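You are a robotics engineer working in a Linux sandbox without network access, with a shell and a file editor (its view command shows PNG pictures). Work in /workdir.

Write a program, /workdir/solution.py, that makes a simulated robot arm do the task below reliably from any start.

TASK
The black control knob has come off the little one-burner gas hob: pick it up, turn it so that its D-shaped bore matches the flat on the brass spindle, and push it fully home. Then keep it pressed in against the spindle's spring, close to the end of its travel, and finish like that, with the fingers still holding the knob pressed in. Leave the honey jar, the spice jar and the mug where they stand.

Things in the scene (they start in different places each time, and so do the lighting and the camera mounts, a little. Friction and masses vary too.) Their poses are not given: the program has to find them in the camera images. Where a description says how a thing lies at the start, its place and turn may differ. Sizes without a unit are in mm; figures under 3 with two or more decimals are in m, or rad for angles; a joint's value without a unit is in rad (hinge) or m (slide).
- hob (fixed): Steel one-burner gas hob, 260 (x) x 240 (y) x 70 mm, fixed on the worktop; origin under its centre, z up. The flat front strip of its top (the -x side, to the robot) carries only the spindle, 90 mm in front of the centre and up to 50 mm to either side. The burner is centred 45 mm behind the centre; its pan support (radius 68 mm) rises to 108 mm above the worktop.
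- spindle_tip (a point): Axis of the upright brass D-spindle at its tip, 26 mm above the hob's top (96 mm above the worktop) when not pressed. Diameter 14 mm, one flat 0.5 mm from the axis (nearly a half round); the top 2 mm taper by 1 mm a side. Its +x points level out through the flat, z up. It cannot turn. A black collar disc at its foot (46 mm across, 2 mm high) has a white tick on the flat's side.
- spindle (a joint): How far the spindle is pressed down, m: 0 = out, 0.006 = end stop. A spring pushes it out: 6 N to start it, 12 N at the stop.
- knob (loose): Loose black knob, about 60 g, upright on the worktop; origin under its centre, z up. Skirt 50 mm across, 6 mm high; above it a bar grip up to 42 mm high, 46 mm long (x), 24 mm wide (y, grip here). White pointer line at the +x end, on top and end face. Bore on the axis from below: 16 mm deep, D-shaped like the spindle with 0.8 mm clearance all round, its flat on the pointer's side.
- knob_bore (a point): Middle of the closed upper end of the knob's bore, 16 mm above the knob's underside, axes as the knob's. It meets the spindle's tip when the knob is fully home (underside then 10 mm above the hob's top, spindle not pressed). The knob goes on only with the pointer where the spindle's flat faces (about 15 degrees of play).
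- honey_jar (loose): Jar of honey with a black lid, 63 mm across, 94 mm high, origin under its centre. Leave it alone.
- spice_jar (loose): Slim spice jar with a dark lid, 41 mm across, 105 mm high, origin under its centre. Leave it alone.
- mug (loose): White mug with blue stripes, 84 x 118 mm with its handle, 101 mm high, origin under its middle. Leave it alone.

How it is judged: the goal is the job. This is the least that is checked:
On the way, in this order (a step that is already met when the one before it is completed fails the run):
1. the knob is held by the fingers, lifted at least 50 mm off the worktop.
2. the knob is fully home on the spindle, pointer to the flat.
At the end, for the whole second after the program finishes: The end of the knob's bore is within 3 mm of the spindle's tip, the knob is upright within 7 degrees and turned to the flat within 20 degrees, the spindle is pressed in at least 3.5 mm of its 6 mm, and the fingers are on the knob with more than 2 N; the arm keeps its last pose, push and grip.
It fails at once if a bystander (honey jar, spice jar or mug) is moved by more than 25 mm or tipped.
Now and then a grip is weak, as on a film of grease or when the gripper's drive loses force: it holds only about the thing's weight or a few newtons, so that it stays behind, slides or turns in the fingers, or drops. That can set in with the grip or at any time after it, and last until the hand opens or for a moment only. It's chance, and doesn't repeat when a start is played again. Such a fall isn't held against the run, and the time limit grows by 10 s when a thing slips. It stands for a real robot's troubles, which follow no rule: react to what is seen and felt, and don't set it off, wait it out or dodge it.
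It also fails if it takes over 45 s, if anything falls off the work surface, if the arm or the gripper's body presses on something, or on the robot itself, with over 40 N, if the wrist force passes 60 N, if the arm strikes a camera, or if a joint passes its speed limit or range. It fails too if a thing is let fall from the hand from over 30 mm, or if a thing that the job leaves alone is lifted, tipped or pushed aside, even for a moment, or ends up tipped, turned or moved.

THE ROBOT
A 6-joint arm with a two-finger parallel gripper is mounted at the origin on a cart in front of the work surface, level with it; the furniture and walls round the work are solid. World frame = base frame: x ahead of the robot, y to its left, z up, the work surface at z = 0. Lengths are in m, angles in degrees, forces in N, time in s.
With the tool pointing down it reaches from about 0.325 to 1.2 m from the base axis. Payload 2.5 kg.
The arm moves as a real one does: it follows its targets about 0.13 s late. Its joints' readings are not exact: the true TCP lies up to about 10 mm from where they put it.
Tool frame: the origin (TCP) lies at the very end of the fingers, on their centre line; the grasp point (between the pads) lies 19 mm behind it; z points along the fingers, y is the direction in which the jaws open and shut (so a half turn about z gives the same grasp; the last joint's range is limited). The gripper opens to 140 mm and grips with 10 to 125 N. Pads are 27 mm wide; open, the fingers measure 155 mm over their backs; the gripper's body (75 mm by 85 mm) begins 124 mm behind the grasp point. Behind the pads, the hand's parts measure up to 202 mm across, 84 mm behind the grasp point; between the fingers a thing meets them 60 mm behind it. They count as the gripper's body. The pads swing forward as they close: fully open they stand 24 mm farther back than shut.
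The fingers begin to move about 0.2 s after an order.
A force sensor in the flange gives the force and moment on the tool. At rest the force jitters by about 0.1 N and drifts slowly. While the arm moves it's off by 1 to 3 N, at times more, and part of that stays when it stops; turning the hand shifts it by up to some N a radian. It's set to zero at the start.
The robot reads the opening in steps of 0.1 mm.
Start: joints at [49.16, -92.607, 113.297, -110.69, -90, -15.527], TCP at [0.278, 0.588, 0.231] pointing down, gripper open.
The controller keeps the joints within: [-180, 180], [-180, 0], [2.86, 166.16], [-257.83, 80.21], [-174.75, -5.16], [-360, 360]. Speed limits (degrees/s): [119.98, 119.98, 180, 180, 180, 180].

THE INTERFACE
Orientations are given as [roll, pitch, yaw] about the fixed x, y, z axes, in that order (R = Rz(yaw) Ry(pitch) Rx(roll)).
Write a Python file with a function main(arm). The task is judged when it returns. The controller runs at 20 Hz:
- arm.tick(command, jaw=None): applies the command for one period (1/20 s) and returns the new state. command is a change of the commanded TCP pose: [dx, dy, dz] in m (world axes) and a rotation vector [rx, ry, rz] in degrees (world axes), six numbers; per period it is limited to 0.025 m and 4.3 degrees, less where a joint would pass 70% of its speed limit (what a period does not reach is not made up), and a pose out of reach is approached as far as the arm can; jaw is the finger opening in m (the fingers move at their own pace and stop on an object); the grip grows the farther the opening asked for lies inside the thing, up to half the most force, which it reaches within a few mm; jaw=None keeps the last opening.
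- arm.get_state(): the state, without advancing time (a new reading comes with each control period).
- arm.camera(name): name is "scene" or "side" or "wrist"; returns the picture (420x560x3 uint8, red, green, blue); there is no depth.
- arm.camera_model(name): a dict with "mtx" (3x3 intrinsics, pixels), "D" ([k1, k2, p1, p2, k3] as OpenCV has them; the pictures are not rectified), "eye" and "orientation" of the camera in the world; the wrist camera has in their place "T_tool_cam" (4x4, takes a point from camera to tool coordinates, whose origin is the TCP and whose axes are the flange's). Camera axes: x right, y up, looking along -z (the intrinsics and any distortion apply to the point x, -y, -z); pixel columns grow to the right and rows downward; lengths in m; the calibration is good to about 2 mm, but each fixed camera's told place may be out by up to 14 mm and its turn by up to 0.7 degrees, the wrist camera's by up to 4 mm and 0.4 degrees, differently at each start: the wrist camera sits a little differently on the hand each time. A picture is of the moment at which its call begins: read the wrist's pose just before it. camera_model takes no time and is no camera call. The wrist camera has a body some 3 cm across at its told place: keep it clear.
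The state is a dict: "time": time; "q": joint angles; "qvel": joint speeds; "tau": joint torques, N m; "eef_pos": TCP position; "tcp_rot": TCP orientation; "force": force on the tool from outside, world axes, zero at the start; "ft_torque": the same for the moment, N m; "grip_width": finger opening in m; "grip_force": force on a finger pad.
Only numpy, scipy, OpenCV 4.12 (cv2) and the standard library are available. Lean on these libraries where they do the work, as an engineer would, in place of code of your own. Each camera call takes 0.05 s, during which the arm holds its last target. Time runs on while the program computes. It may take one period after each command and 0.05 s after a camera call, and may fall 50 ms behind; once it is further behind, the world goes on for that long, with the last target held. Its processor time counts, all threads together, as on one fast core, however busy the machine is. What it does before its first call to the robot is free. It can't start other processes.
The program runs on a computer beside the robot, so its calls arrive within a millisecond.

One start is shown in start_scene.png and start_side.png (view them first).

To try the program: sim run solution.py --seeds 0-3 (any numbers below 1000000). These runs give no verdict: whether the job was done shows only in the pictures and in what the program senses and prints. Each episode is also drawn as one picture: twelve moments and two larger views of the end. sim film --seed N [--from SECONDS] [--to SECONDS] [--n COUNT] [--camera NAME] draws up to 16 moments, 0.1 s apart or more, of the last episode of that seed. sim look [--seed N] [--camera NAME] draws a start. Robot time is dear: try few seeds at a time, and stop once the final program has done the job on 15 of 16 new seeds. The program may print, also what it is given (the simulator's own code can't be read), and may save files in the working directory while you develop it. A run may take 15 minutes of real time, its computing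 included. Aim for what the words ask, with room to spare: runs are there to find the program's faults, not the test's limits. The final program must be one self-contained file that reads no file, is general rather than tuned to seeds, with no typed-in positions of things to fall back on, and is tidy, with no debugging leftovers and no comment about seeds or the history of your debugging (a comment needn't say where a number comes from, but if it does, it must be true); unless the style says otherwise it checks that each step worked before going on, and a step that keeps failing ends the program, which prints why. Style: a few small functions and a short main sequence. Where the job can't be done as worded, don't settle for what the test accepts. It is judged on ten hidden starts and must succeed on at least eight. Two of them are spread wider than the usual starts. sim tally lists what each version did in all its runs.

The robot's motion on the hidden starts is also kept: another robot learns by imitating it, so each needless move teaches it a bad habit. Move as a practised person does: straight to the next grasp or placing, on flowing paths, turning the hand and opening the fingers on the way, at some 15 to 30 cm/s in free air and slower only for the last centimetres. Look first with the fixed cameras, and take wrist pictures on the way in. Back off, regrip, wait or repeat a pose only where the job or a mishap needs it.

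View /workdir/start_scene.png

View /workdir/start_side.png

```bash
cd /workdir; ls -la; sim --help; sim run --help; sim look --help; sim film --help; nproc; python3 -c "import cv2,scipy,numpy;print(cv2.__version__,scipy.__version__,numpy.__version__)"
```

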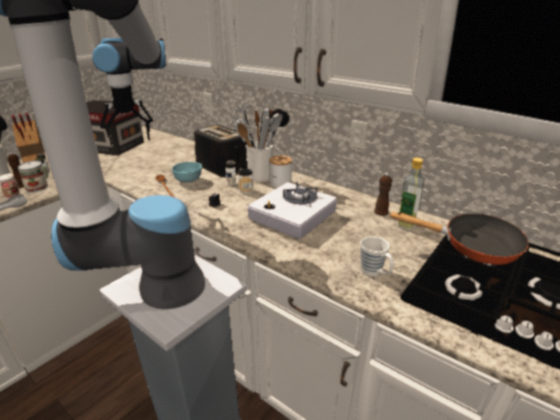

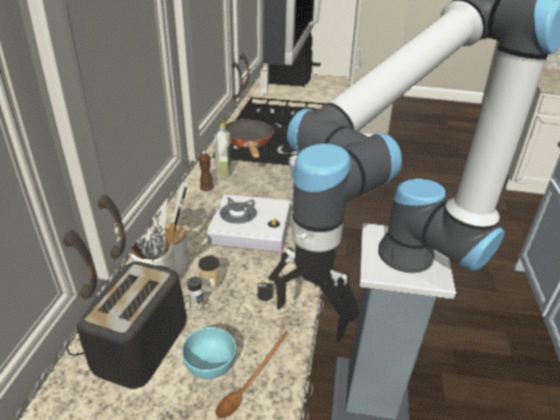

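```text
total 724
drwxr-xr-x  3 agent agent   4096 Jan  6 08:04 .
drwxr-xr-x 23 root  root    4096 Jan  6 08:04 ..
drwxr-xr-x  2 agent agent   4096 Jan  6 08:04 pics
-rw-r--r--  1 agent agent 332147 Jan  1  1970 start_scene.png
-rw-r--r--  1 agent agent 390533 Jan  1  1970 start_side.png
usage: sim [-h] {run,look,film,tally} ...

positional arguments:
  {run,look,film,tally}

options:
  -h, --help            show this help message and exit
usage: sim run [-h] [--seeds SEEDS] [--film] program

positional arguments:
  program

options:
  -h, --help     show this help message and exit
  --seeds SEEDS
  --film
usage: sim look [-h] [--seed SEED] [--camera CAMERA]

options:
  -h, --help       show this help message and exit
  --seed SEED
  --camera CAMERA
usage: sim film [-h] [--seed SEED] [--from START] [--to STOP] [--n N]
                [--camera CAMERA]

options:
  -h, --help       show this help message and exit
  --seed SEED
  --from START
  --to STOP
  --n N
  --camera CAMERA
4
4.12.0 1.16.1 2.3.5
```

```bash
cd /workdir; for s in 0 1 2 3; do sim look --seed $s; done; sim look --seed 0 --camera wrist; ls pics; sim tally
```

```text
picture: /workdir/pics/look_1.png
picture: /workdir/pics/look_2.png
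picture: /workdir/pics/look_3.png
picture: /workdir/pics/look_4.png
picture: /workdir/pics/look_5.png
look_1.png
look_2.png
look_3.png
look_4.png
look_5.png
no runs yet
```

View /workdir/pics/look_1.png

View /workdir/pics/look_2.png

View /workdir/pics/look_5.png

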